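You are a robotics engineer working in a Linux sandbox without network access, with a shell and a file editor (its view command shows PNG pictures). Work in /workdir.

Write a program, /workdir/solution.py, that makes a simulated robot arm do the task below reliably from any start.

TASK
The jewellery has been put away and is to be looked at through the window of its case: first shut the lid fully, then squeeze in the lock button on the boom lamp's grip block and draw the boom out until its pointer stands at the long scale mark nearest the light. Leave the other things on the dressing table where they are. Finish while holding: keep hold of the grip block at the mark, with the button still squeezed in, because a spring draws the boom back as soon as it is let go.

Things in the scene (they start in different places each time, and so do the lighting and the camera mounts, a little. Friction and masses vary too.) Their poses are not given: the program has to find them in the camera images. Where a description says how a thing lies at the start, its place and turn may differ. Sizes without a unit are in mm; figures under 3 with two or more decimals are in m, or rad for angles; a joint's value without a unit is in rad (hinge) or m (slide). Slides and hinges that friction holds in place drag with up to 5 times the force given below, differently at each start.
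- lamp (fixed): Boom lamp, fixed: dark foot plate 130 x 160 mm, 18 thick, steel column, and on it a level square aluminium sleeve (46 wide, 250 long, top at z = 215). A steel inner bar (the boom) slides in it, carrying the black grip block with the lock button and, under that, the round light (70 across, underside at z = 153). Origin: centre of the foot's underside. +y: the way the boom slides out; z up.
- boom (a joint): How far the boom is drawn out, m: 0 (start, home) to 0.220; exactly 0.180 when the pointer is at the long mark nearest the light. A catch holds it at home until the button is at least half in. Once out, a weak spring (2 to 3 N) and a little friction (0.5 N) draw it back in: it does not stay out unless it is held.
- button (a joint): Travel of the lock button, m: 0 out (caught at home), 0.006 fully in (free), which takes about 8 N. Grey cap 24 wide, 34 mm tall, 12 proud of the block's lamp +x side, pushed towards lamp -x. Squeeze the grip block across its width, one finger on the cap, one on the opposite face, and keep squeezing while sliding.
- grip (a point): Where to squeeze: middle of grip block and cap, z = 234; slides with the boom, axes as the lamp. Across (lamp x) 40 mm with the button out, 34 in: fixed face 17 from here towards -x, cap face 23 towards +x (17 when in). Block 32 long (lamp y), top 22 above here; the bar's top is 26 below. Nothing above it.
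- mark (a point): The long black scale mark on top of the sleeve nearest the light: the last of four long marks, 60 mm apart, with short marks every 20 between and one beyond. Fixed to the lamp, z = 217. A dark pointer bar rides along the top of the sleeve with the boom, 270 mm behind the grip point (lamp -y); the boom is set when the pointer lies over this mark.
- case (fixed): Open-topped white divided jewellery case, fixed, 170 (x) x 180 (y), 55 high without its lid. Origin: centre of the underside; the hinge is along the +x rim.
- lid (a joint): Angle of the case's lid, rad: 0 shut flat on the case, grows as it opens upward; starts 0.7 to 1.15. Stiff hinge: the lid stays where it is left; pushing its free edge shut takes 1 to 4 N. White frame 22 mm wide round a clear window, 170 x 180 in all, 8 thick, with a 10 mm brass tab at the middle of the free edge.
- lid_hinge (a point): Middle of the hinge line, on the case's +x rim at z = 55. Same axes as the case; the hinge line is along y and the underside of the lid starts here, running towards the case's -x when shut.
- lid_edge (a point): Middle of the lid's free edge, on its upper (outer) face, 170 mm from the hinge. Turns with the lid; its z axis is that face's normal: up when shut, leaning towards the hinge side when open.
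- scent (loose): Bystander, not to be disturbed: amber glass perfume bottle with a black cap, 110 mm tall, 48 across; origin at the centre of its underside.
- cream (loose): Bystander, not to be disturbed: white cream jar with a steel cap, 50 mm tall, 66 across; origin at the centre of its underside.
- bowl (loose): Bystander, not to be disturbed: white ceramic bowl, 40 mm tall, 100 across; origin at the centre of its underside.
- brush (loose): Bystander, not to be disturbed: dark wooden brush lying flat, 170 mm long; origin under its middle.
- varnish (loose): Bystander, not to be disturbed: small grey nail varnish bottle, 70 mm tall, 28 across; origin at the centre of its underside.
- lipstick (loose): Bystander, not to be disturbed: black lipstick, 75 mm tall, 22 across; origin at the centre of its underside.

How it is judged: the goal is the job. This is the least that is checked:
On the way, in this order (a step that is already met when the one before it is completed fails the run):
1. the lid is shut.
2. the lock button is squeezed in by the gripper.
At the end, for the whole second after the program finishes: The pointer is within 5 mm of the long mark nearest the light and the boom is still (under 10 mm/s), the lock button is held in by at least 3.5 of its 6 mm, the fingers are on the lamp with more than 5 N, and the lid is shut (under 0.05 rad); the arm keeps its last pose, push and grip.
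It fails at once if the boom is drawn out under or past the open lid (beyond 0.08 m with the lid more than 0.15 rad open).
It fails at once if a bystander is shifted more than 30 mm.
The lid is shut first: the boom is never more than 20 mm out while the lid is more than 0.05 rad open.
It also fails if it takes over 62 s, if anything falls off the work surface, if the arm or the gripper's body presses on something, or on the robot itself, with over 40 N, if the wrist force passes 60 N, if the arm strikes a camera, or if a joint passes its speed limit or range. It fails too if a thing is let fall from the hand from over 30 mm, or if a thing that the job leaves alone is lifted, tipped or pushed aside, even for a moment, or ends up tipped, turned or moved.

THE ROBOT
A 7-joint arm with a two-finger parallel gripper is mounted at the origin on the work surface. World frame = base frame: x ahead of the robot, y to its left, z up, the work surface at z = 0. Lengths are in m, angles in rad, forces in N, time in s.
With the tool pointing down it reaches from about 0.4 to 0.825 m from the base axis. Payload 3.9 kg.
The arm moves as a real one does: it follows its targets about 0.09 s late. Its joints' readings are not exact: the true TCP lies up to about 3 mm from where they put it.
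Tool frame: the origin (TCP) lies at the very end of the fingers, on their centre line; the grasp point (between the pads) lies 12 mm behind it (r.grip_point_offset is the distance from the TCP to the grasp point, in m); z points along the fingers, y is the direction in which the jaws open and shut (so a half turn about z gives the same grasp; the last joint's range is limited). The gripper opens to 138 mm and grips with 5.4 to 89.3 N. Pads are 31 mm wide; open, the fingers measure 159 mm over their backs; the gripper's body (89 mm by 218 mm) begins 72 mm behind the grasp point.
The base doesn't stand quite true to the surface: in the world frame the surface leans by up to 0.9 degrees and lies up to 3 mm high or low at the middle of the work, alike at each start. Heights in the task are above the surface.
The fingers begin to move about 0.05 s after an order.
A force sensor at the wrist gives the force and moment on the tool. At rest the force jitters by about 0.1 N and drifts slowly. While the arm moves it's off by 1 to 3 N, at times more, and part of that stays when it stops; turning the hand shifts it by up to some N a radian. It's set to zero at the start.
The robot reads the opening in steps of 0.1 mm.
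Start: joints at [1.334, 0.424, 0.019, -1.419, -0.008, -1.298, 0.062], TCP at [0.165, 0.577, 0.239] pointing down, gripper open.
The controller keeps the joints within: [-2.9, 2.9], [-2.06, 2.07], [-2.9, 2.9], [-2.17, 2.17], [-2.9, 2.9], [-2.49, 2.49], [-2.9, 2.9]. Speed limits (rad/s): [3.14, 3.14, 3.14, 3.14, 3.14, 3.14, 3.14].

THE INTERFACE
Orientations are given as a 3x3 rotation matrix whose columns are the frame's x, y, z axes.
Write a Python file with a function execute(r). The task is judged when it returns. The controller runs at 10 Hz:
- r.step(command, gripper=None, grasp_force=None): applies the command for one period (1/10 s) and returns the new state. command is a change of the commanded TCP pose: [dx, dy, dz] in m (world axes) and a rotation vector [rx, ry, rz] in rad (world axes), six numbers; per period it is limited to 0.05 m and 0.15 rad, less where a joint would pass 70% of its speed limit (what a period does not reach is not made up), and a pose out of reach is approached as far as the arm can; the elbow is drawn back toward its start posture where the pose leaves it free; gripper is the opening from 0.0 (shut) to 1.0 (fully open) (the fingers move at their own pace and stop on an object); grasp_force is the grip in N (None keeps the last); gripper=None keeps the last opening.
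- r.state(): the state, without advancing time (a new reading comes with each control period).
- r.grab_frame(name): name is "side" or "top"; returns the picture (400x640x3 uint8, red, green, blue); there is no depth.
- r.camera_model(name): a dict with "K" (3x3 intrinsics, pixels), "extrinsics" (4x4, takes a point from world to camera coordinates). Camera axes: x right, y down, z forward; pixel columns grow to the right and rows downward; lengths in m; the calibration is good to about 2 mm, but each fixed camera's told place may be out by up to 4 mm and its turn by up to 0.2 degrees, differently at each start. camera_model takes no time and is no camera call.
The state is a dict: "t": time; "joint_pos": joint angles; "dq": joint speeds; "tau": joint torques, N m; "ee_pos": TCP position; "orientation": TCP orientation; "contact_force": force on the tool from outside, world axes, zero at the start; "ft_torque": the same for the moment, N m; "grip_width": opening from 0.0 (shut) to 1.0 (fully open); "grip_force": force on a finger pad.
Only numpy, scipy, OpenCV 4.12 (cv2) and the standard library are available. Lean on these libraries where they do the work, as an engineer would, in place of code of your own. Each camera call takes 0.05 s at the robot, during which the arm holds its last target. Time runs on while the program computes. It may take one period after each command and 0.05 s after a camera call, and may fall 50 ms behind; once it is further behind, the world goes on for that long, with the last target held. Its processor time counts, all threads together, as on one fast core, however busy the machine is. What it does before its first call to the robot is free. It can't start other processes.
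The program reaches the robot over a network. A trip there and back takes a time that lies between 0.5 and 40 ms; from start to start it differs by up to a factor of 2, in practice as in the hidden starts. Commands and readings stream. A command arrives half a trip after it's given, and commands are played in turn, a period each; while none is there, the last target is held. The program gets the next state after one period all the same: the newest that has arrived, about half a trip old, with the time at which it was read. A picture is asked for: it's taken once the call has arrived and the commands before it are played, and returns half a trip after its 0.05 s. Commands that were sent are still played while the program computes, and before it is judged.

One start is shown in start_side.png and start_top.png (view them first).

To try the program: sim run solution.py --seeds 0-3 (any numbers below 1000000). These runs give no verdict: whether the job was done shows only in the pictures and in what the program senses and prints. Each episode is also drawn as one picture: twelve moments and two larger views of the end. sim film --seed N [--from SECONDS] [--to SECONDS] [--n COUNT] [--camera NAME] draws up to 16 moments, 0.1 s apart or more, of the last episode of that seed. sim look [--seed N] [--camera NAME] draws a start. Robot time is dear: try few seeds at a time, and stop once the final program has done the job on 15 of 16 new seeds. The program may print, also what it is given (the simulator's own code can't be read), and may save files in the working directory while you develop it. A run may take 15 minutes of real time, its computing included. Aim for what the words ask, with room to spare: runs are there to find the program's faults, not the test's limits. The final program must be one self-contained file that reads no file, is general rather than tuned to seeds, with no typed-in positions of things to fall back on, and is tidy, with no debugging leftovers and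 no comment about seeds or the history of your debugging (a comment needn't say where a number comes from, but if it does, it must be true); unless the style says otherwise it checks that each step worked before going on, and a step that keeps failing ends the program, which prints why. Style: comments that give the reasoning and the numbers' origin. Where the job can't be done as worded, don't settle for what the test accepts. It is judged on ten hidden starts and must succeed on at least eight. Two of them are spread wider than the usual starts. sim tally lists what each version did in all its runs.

View /workdir/start_side.png

View /workdir/start_top.png

```bash
cd /workdir; ls -la; sim --help; sim run --help; sim look --help; sim film --help; python3 -c "import cv2,scipy,numpy;print(cv2.__version__,scipy.__version__,numpy.__version__)"; nproc
```

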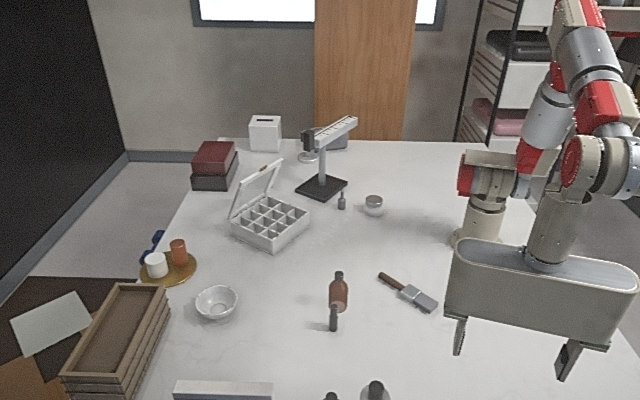

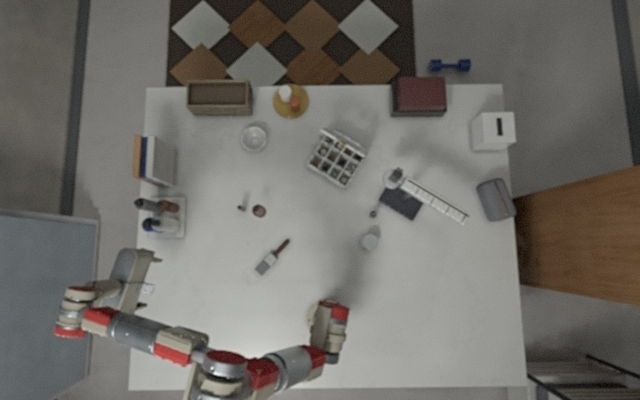

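```text
total 724
drwxr-xr-x  3 agent agent   4096 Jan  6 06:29 .
drwxr-xr-x 23 root  root    4096 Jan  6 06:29 ..
drwxr-xr-x  2 agent agent   4096 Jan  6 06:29 pics
-rw-r--r--  1 agent agent 395858 Jan  1  1970 start_side.png
-rw-r--r--  1 agent agent 331161 Jan  1  1970 start_top.png
usage: sim [-h] {run,look,film,tally} ...

positional arguments:
  {run,look,film,tally}

options:
  -h, --help            show this help message and exit
usage: sim run [-h] [--seeds SEEDS] [--film] program

positional arguments:
  program

options:
  -h, --help     show this help message and exit
  --seeds SEEDS
  --film
usage: sim look [-h] [--seed SEED] [--camera CAMERA]

options:
  -h, --help       show this help message and exit
  --seed SEED
  --camera CAMERA
usage: sim film [-h] [--seed SEED] [--from START] [--to STOP] [--n N]
                [--camera CAMERA]

options:
  -h, --help       show this help message and exit
  --seed SEED
  --from START
  --to STOP
  --n N
  --camera CAMERA
4.12.0 1.16.1 2.3.5
4
```

```bash
cd /workdir; mkdir -p data; cat > cap.py <<'E'
import numpy as np, pickle, time, os
def execute(r):
    d={'state':r.state()}
    for n in('side','top'):
        d[n]=[r.grab_frame(n) for _ in range(4)]
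        d[n+'_m']=r.camera_model(n)
    print(d['state'],d['side_m'],d['top_m'], r.grip_point_offset, [a for a in dir(r) if a[0]!='_'])
    k=len(os.listdir('data'))
    pickle.dump(d,open('data/c%d_%d.pkl'%(k,time.time()*1000),'wb'))
E
time sim run cap.py --seeds 0-2; ls data pics; sim look --seed 3; sim tally
```

```text
seed 0: ran (1.98 s)
  peaks (forces smoothed over 0.04 s; joint_speed as a share of its limit): {'wrist_N': 0.75, 'joint_speed': 0.01}
  printed:
    {'t': 0.0, 'joint_pos': array([ 1.32896832,  0.4338775 ,  0.02618865, -1.41988801, -0.00544804,
           -1.29510251,  0.06575442]), 'dq': array([-0.00092924, -0.00474477, -0.00115052,  0.01353361, -0.00393604,
           -0.00533358,  0.00041445]), 'tau': array([ 2.14467744e-01, -2.84279439e+01, -9.37090697e-01,  1.96241236e+01,
           -7.82123400e-01, -1.67267981e-01,  1.97438275e-02]), 'ee_pos': array([0.16361808, 0.5783928 , 0.23226868]), 'orientation': array([[ 0.27851763,  0.96040432, -0.00717409],
           [ 0.96040186, -0.27855968, -0.00572403],
           [-0.00749579, -0.00529577, -0.99995788]]), 'contact_force': array([0., 0., 0.]), 'ft_torque': array([-0.00352751, -0.00228173, -0.00530594]), 'grip_force': 0.0, 'grip_width': 0.9995784270969618} {'K': array([[419.88516411,   0.        , 320.09294173],
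           [  0.        , 419.88516411, 197.51843322],
           [  0.        ,   0.        ,   1.        ]]), 'extrinsics': array([[-0.99973786, -0.02117442,  0.00870893,  0.47665287],
           [-0.01868389,  0.53466312, -0.84485872,  0.12486509],
           [ 0.01323305, -0.84479997, -0.53491859,  1.24079439],
           [ 0.        ,  0.        ,  0.        ,  1.        ]])} {'K': array([[361.97451936,   0.        , 319.86892531],
           [  0.        , 361.97451936, 197.34151373],
           [  0.        ,   0.        ,   1.        ]]), 'extrinsics': array([[-5.90769369e-03, -9.99981768e-01,  1.24982341e-03,
             2.56165936e-02],
           [-9.87683474e-01,  5.63960746e-03, -1.56363518e-01,
             4.92792546e-01],
           [ 1.56353619e-01, -2.15817770e-03, -9.87698784e-01,
             1.36917194e+00],
           [ 0.00000000e+00,  0.00000000e+00,  0.00000000e+00,
             1.00000000e+00]])} 0.0115 ['MotionError', 'camera_model', 'grab_frame', 'grip_point_offset', 'state', 'step']
seed 1: ran (1.93 s)
  peaks (forces smoothed over 0.04 s; joint_speed as a share of its limit): {'wrist_N': 0.75, 'joint_speed': 0.01}
  printed:
    {'t': 0.0, 'joint_pos': array([ 1.32898527,  0.43389303,  0.02616501, -1.41990489, -0.00544325,
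           -1.29505767,  0.06572091]), 'dq': array([-8.33882718e-04, -4.50258936e-03,  9.36565409e-05,  1.40977681e-02,
           -3.85417978e-03, -5.82858528e-03,  6.01283830e-04]), 'tau': array([ 2.15782010e-01, -2.84181645e+01, -9.32389391e-01,  1.96357648e+01,
           -7.73412048e-01, -1.63512013e-01,  1.95907087e-02]), 'ee_pos': array([0.16362036, 0.57839847, 0.23225337]), 'orientation': array([[ 0.27849118,  0.96041205, -0.00716671],
           [ 0.96040963, -0.27853311, -0.00571315],
           [-0.00748314, -0.00529191, -0.999958  ]]), 'contact_force': array([0., 0., 0.]), 'ft_torque': array([ 0.00523596, -0.01197963,  0.00354429]), 'grip_force': 0.0, 'grip_width': 0.9995784270969618} {'K': array([[419.88516411,   0.        , 320.09294173],
           [  0.        , 419.88516411, 197.51843322],
           [  0.        ,   0.        ,   1.        ]]), 'extrinsics': array([[-0.99962939,  0.00521219, -0.02671933,  0.47725491],
           [ 0.02526837,  0.54284667, -0.83945161,  0.09631574],
           [ 0.01012912, -0.83981565, -0.54277718,  1.26320646],
           [ 0.        ,  0.        ,  0.        ,  1.        ]])} {'K': array([[361.97451936,   0.        , 319.86892531],
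           [  0.        , 361.97451936, 197.34151373],
           [  0.        ,   0.        ,   1.        ]]), 'extrinsics': array([[-1.99965504e-02, -9.99793875e-01, -3.51353272e-03,
             4.58487867e-02],
           [-9.86294495e-01,  2.03019805e-02, -1.63740645e-01,
             4.91082879e-01],
           [ 1.63778225e-01,  1.91129920e-04, -9.86497165e-01,
             1.39009098e+00],
           [ 0.00000000e+00,  0.00000000e+00,  0.00000000e+00,
             1.00000000e+00]])} 0.0115 ['MotionError', 'camera_model', 'grab_frame', 'grip_point_offset', 'state', 'step']
seed 2: ran (2.01 s)
  peaks (forces smoothed over 0.04 s; joint_speed as a share of its limit): {'wrist_N': 0.75, 'joint_speed': 0.01}
  printed:
    {'t': 0.0, 'joint_pos': array([ 1.32900809,  0.43389361,  0.02617591, -1.41988959, -0.00546169,
           -1.29504407,  0.06573221]), 'dq': array([ 0.0001294 , -0.0042424 , -0.00021963,  0.01305819, -0.00393468,
           -0.00616133,  0.0003997 ]), 'tau': array([ 2.14291320e-01, -2.84271408e+01, -9.47005454e-01,  1.96240169e+01,
           -7.79444233e-01, -1.66604268e-01,  9.16587735e-03]), 'ee_pos': array([0.16361016, 0.5784147 , 0.23225922]), 'orientation': array([[ 0.27846605,  0.96041948, -0.00714755],
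           [ 0.96041715, -0.27850771, -0.00568845],
           [-0.00745395, -0.00528059, -0.99995828]]), 'contact_force': array([0., 0., 0.]), 'ft_torque': array([ 0.00131866,  0.00687952, -0.00374685]), 'grip_force': 0.0, 'grip_width': 0.9995784270969618} {'K': array([[419.88516411,   0.        , 320.09294173],
           [  0.        , 419.88516411, 197.51843322],
           [  0.        ,   0.        ,   1.        ]]), 'extrinsics': array([[-0.99952504, -0.0306487 , -0.00321782,  0.49069048],
           [-0.01412207,  0.54833976, -0.83613639,  0.1227284 ],
           [ 0.02739096, -0.83569382, -0.54851215,  1.26965144],
           [ 0.        ,  0.        ,  0.        ,  1.        ]])} {'K': array([[361.97451936,   0.        , 319.86892531],
           [  0.        , 361.97451936, 197.34151373],
           [  0.        ,   0.        ,   1.        ]]), 'extrinsics': array([[ 0.01461303, -0.9995914 ,  0.02456621,  0.01384252],
           [-0.98709142, -0.01834047, -0.15910422,  0.49629088],
           [ 0.15948976, -0.0219241 , -0.9869561 ,  1.39461119],
           [ 0.        ,  0.        ,  0.        ,  1.        ]])} 0.0115 ['MotionError', 'camera_model', 'grab_frame', 'grip_point_offset', 'state', 'step']
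3 run
data:
c0_1799216995571.pkl
c1_1799216995571.pkl
c2_1799216995584.pkl

pics:
picture: /workdir/pics/look_1.png
version 1, cap.py: 3 runs, on seeds 0-2; peak wrist force 1 N, highest fall 0 mm, largest shift of a thing to be left alone 0 mm
The program as it stands hasn't run.

real	0m3.848s
user	0m0.026s
sys	0m0.000s
```

```bash
cd /workdir; cat > v.py <<'E'
import pickle,glob,cv2,numpy as np
fs=sorted(glob.glob('data/c*.pkl'))
for i,f in enumerate(fs):
    d=pickle.load(open(f,'rb'))
    print(np.std(np.array(d['top'],float),0).mean(),np.std(np.array(d['side'],float),0).mean())
    s=np.mean(d['side'],0).astype('u1')[60:340,140:460]; t=np.mean(d['top'],0).astype('u1')[60:340,180:500]
    o=np.hstack([s,t]); cv2.imwrite(f'pics/z{i}.png',cv2.resize(o,None,fx=3,fy=3,interpolation=cv2.INTER_CUBIC)[...,::-1])
E
python3 v.py
```

View /workdir/pics/z0.png

View /workdir/pics/z1.png

View /workdir/pics/z2.png

View /workdir/pics/look_1.png

```text
1.6783327556297998 2.1425643223155832
1.5274200930965314 2.346175604889352
1.516175720507715 2.1877845550706936
```

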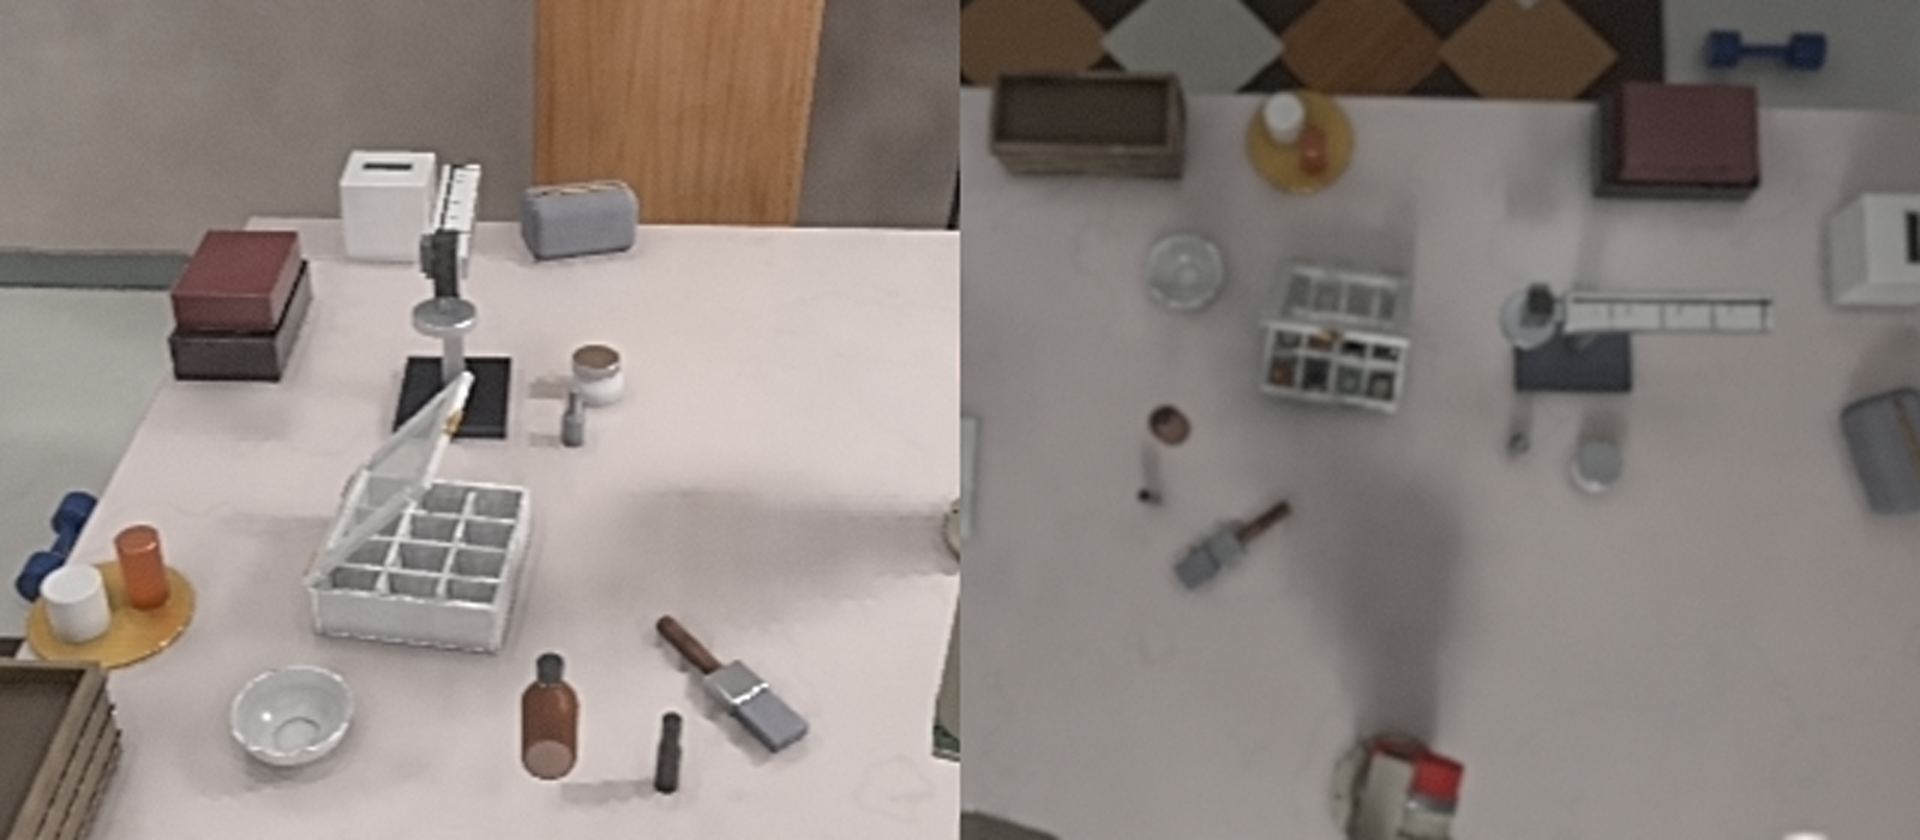

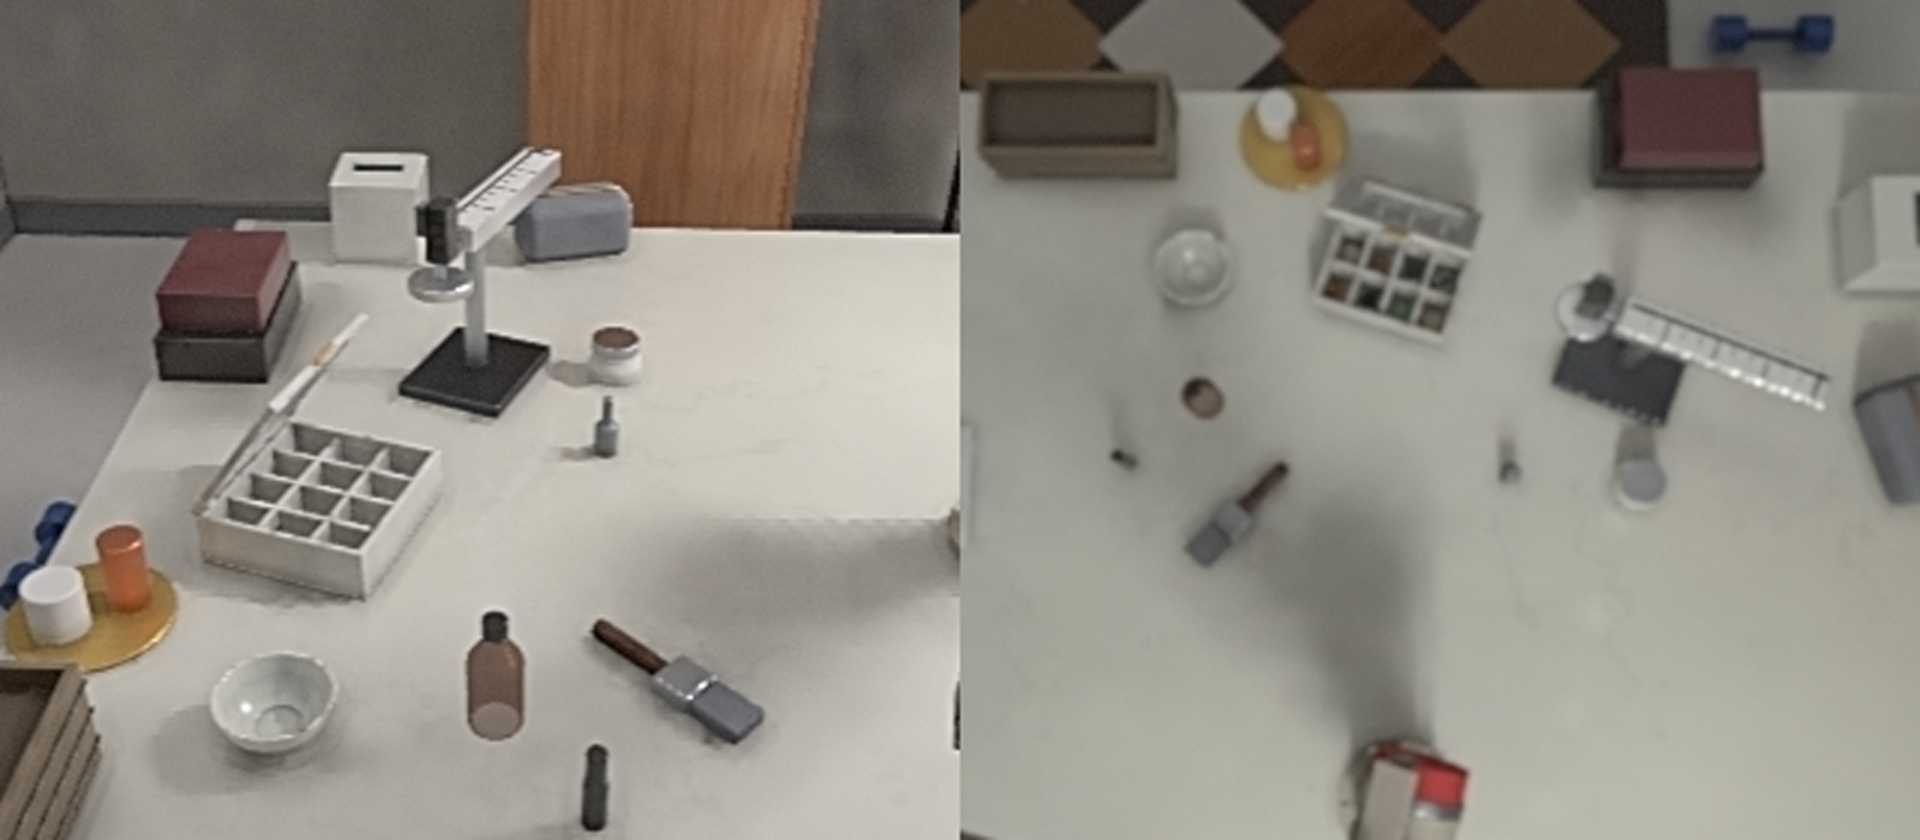

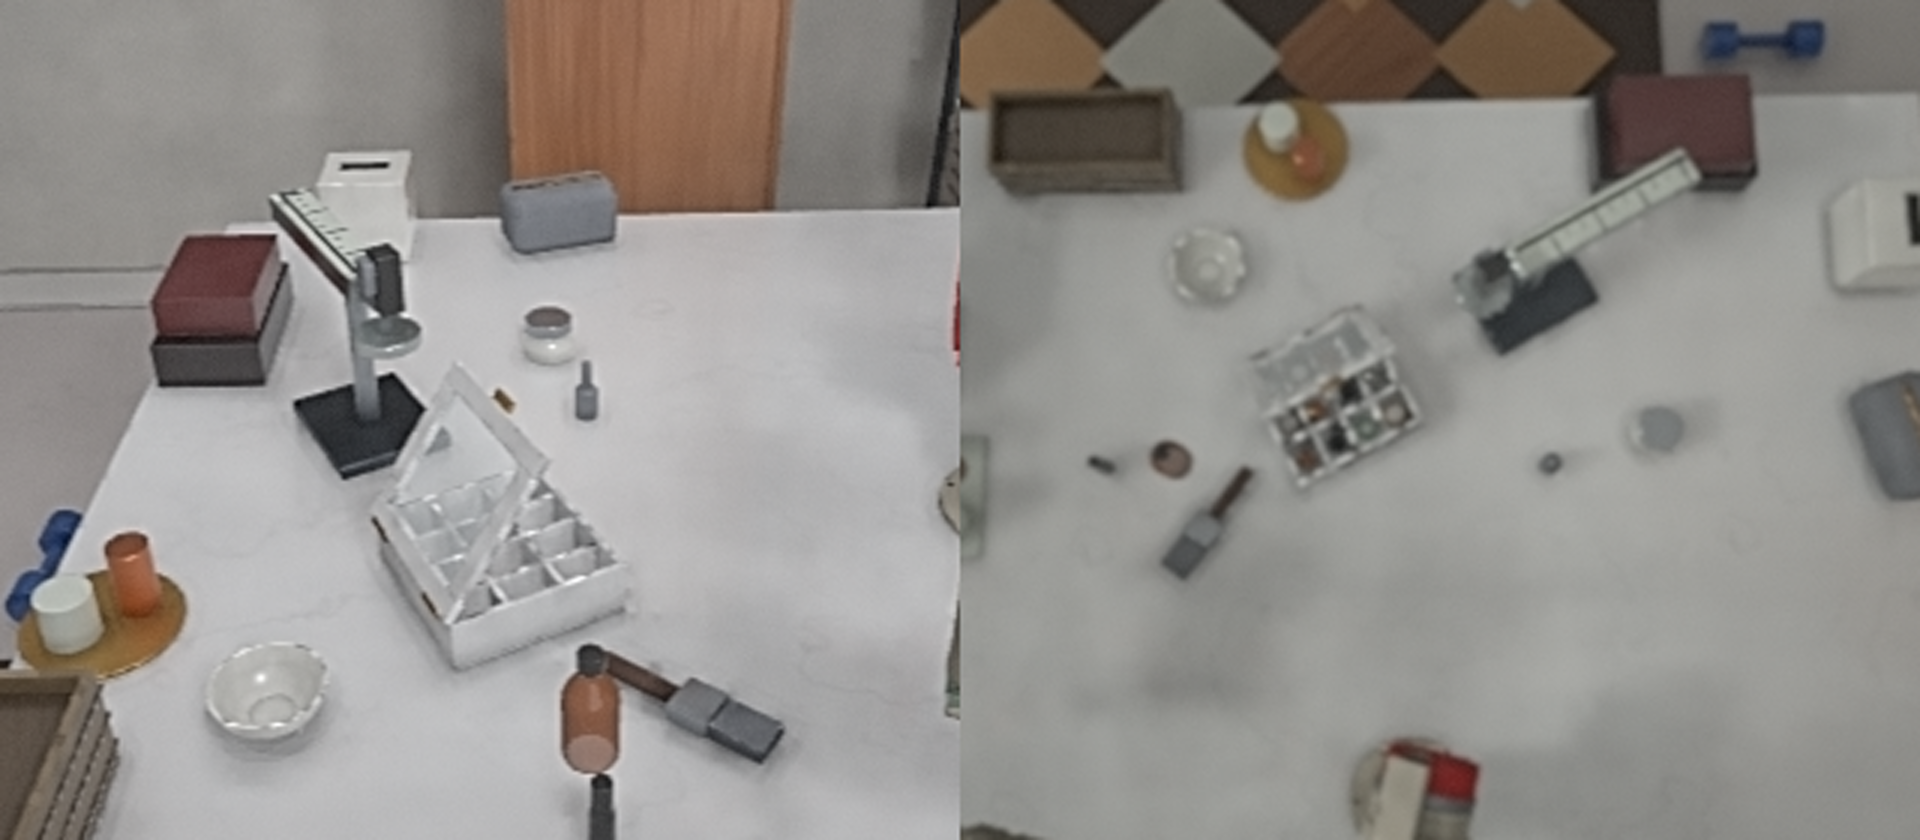

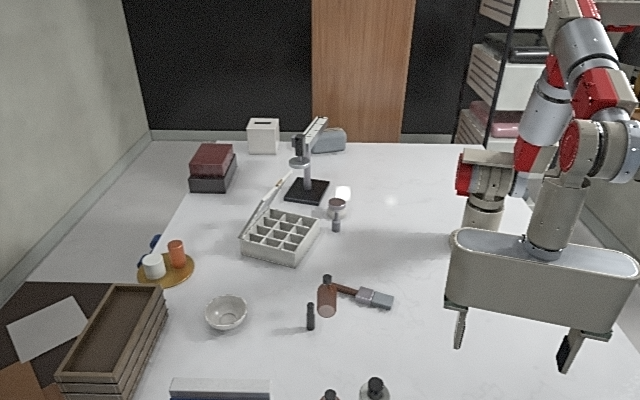

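```bash
cd /workdir; cat > cap.py <<'E'
import numpy as np, pickle, time, os
def execute(r):
    d={'state':r.state()}
    for n in('side','top'):
        d[n]=[r.grab_frame(n) for _ in range(3)]
        d[n+'_m']=r.camera_model(n)
    k='%08x'%(hash(float(d['top_m']['extrinsics'][0,3]))&0xffffffff)
    print(k)
    pickle.dump(d,open('data/n_%s.pkl'%k,'wb'))
E
cd data; mv c0_* s000.pkl; mv c1_* s001.pkl; mv c2_* s002.pkl; cd ..
sim run cap.py --seeds 3-15 > log; python3 - <<'E'
import re,os
for s,k in re.findall(r'seed (\d+):.*?printed:\s+(\w+)',open('log').read(),re.S): os.rename(f'data/n_{k}.pkl','data/s%03d.pkl'%int(s))
import pickle,glob,cv2,numpy as np
S=[];T=[]
for f in sorted(glob.glob('data/s*.pkl')):
    d=pickle.load(open(f,'rb'))
    S.append(np.mean(d['side'],0).astype('u1')[90:340,170:440]);T.append(np.mean(d['top'],0).astype('u1')[70:300,220:500])
for n,A in(('S',S),('T',T)):
    cv2.imwrite(f'pics/{n}.png',cv2.resize(np.vstack([np.hstack(A[i:i+4]) for i in range(0,16,4)]),None,fx=1.7,fy=1.7,interpolation=cv2.INTER_CUBIC)[...,::-1])
E
ls data
```

View /workdir/pics/S.png

View /workdir/pics/T.png

```text
s000.pkl
s001.pkl
s002.pkl
s003.pkl
s004.pkl
s005.pkl
s006.pkl
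s007.pkl
s008.pkl
s009.pkl
s010.pkl
s011.pkl
s012.pkl
s013.pkl
s014.pkl
s015.pkl
```

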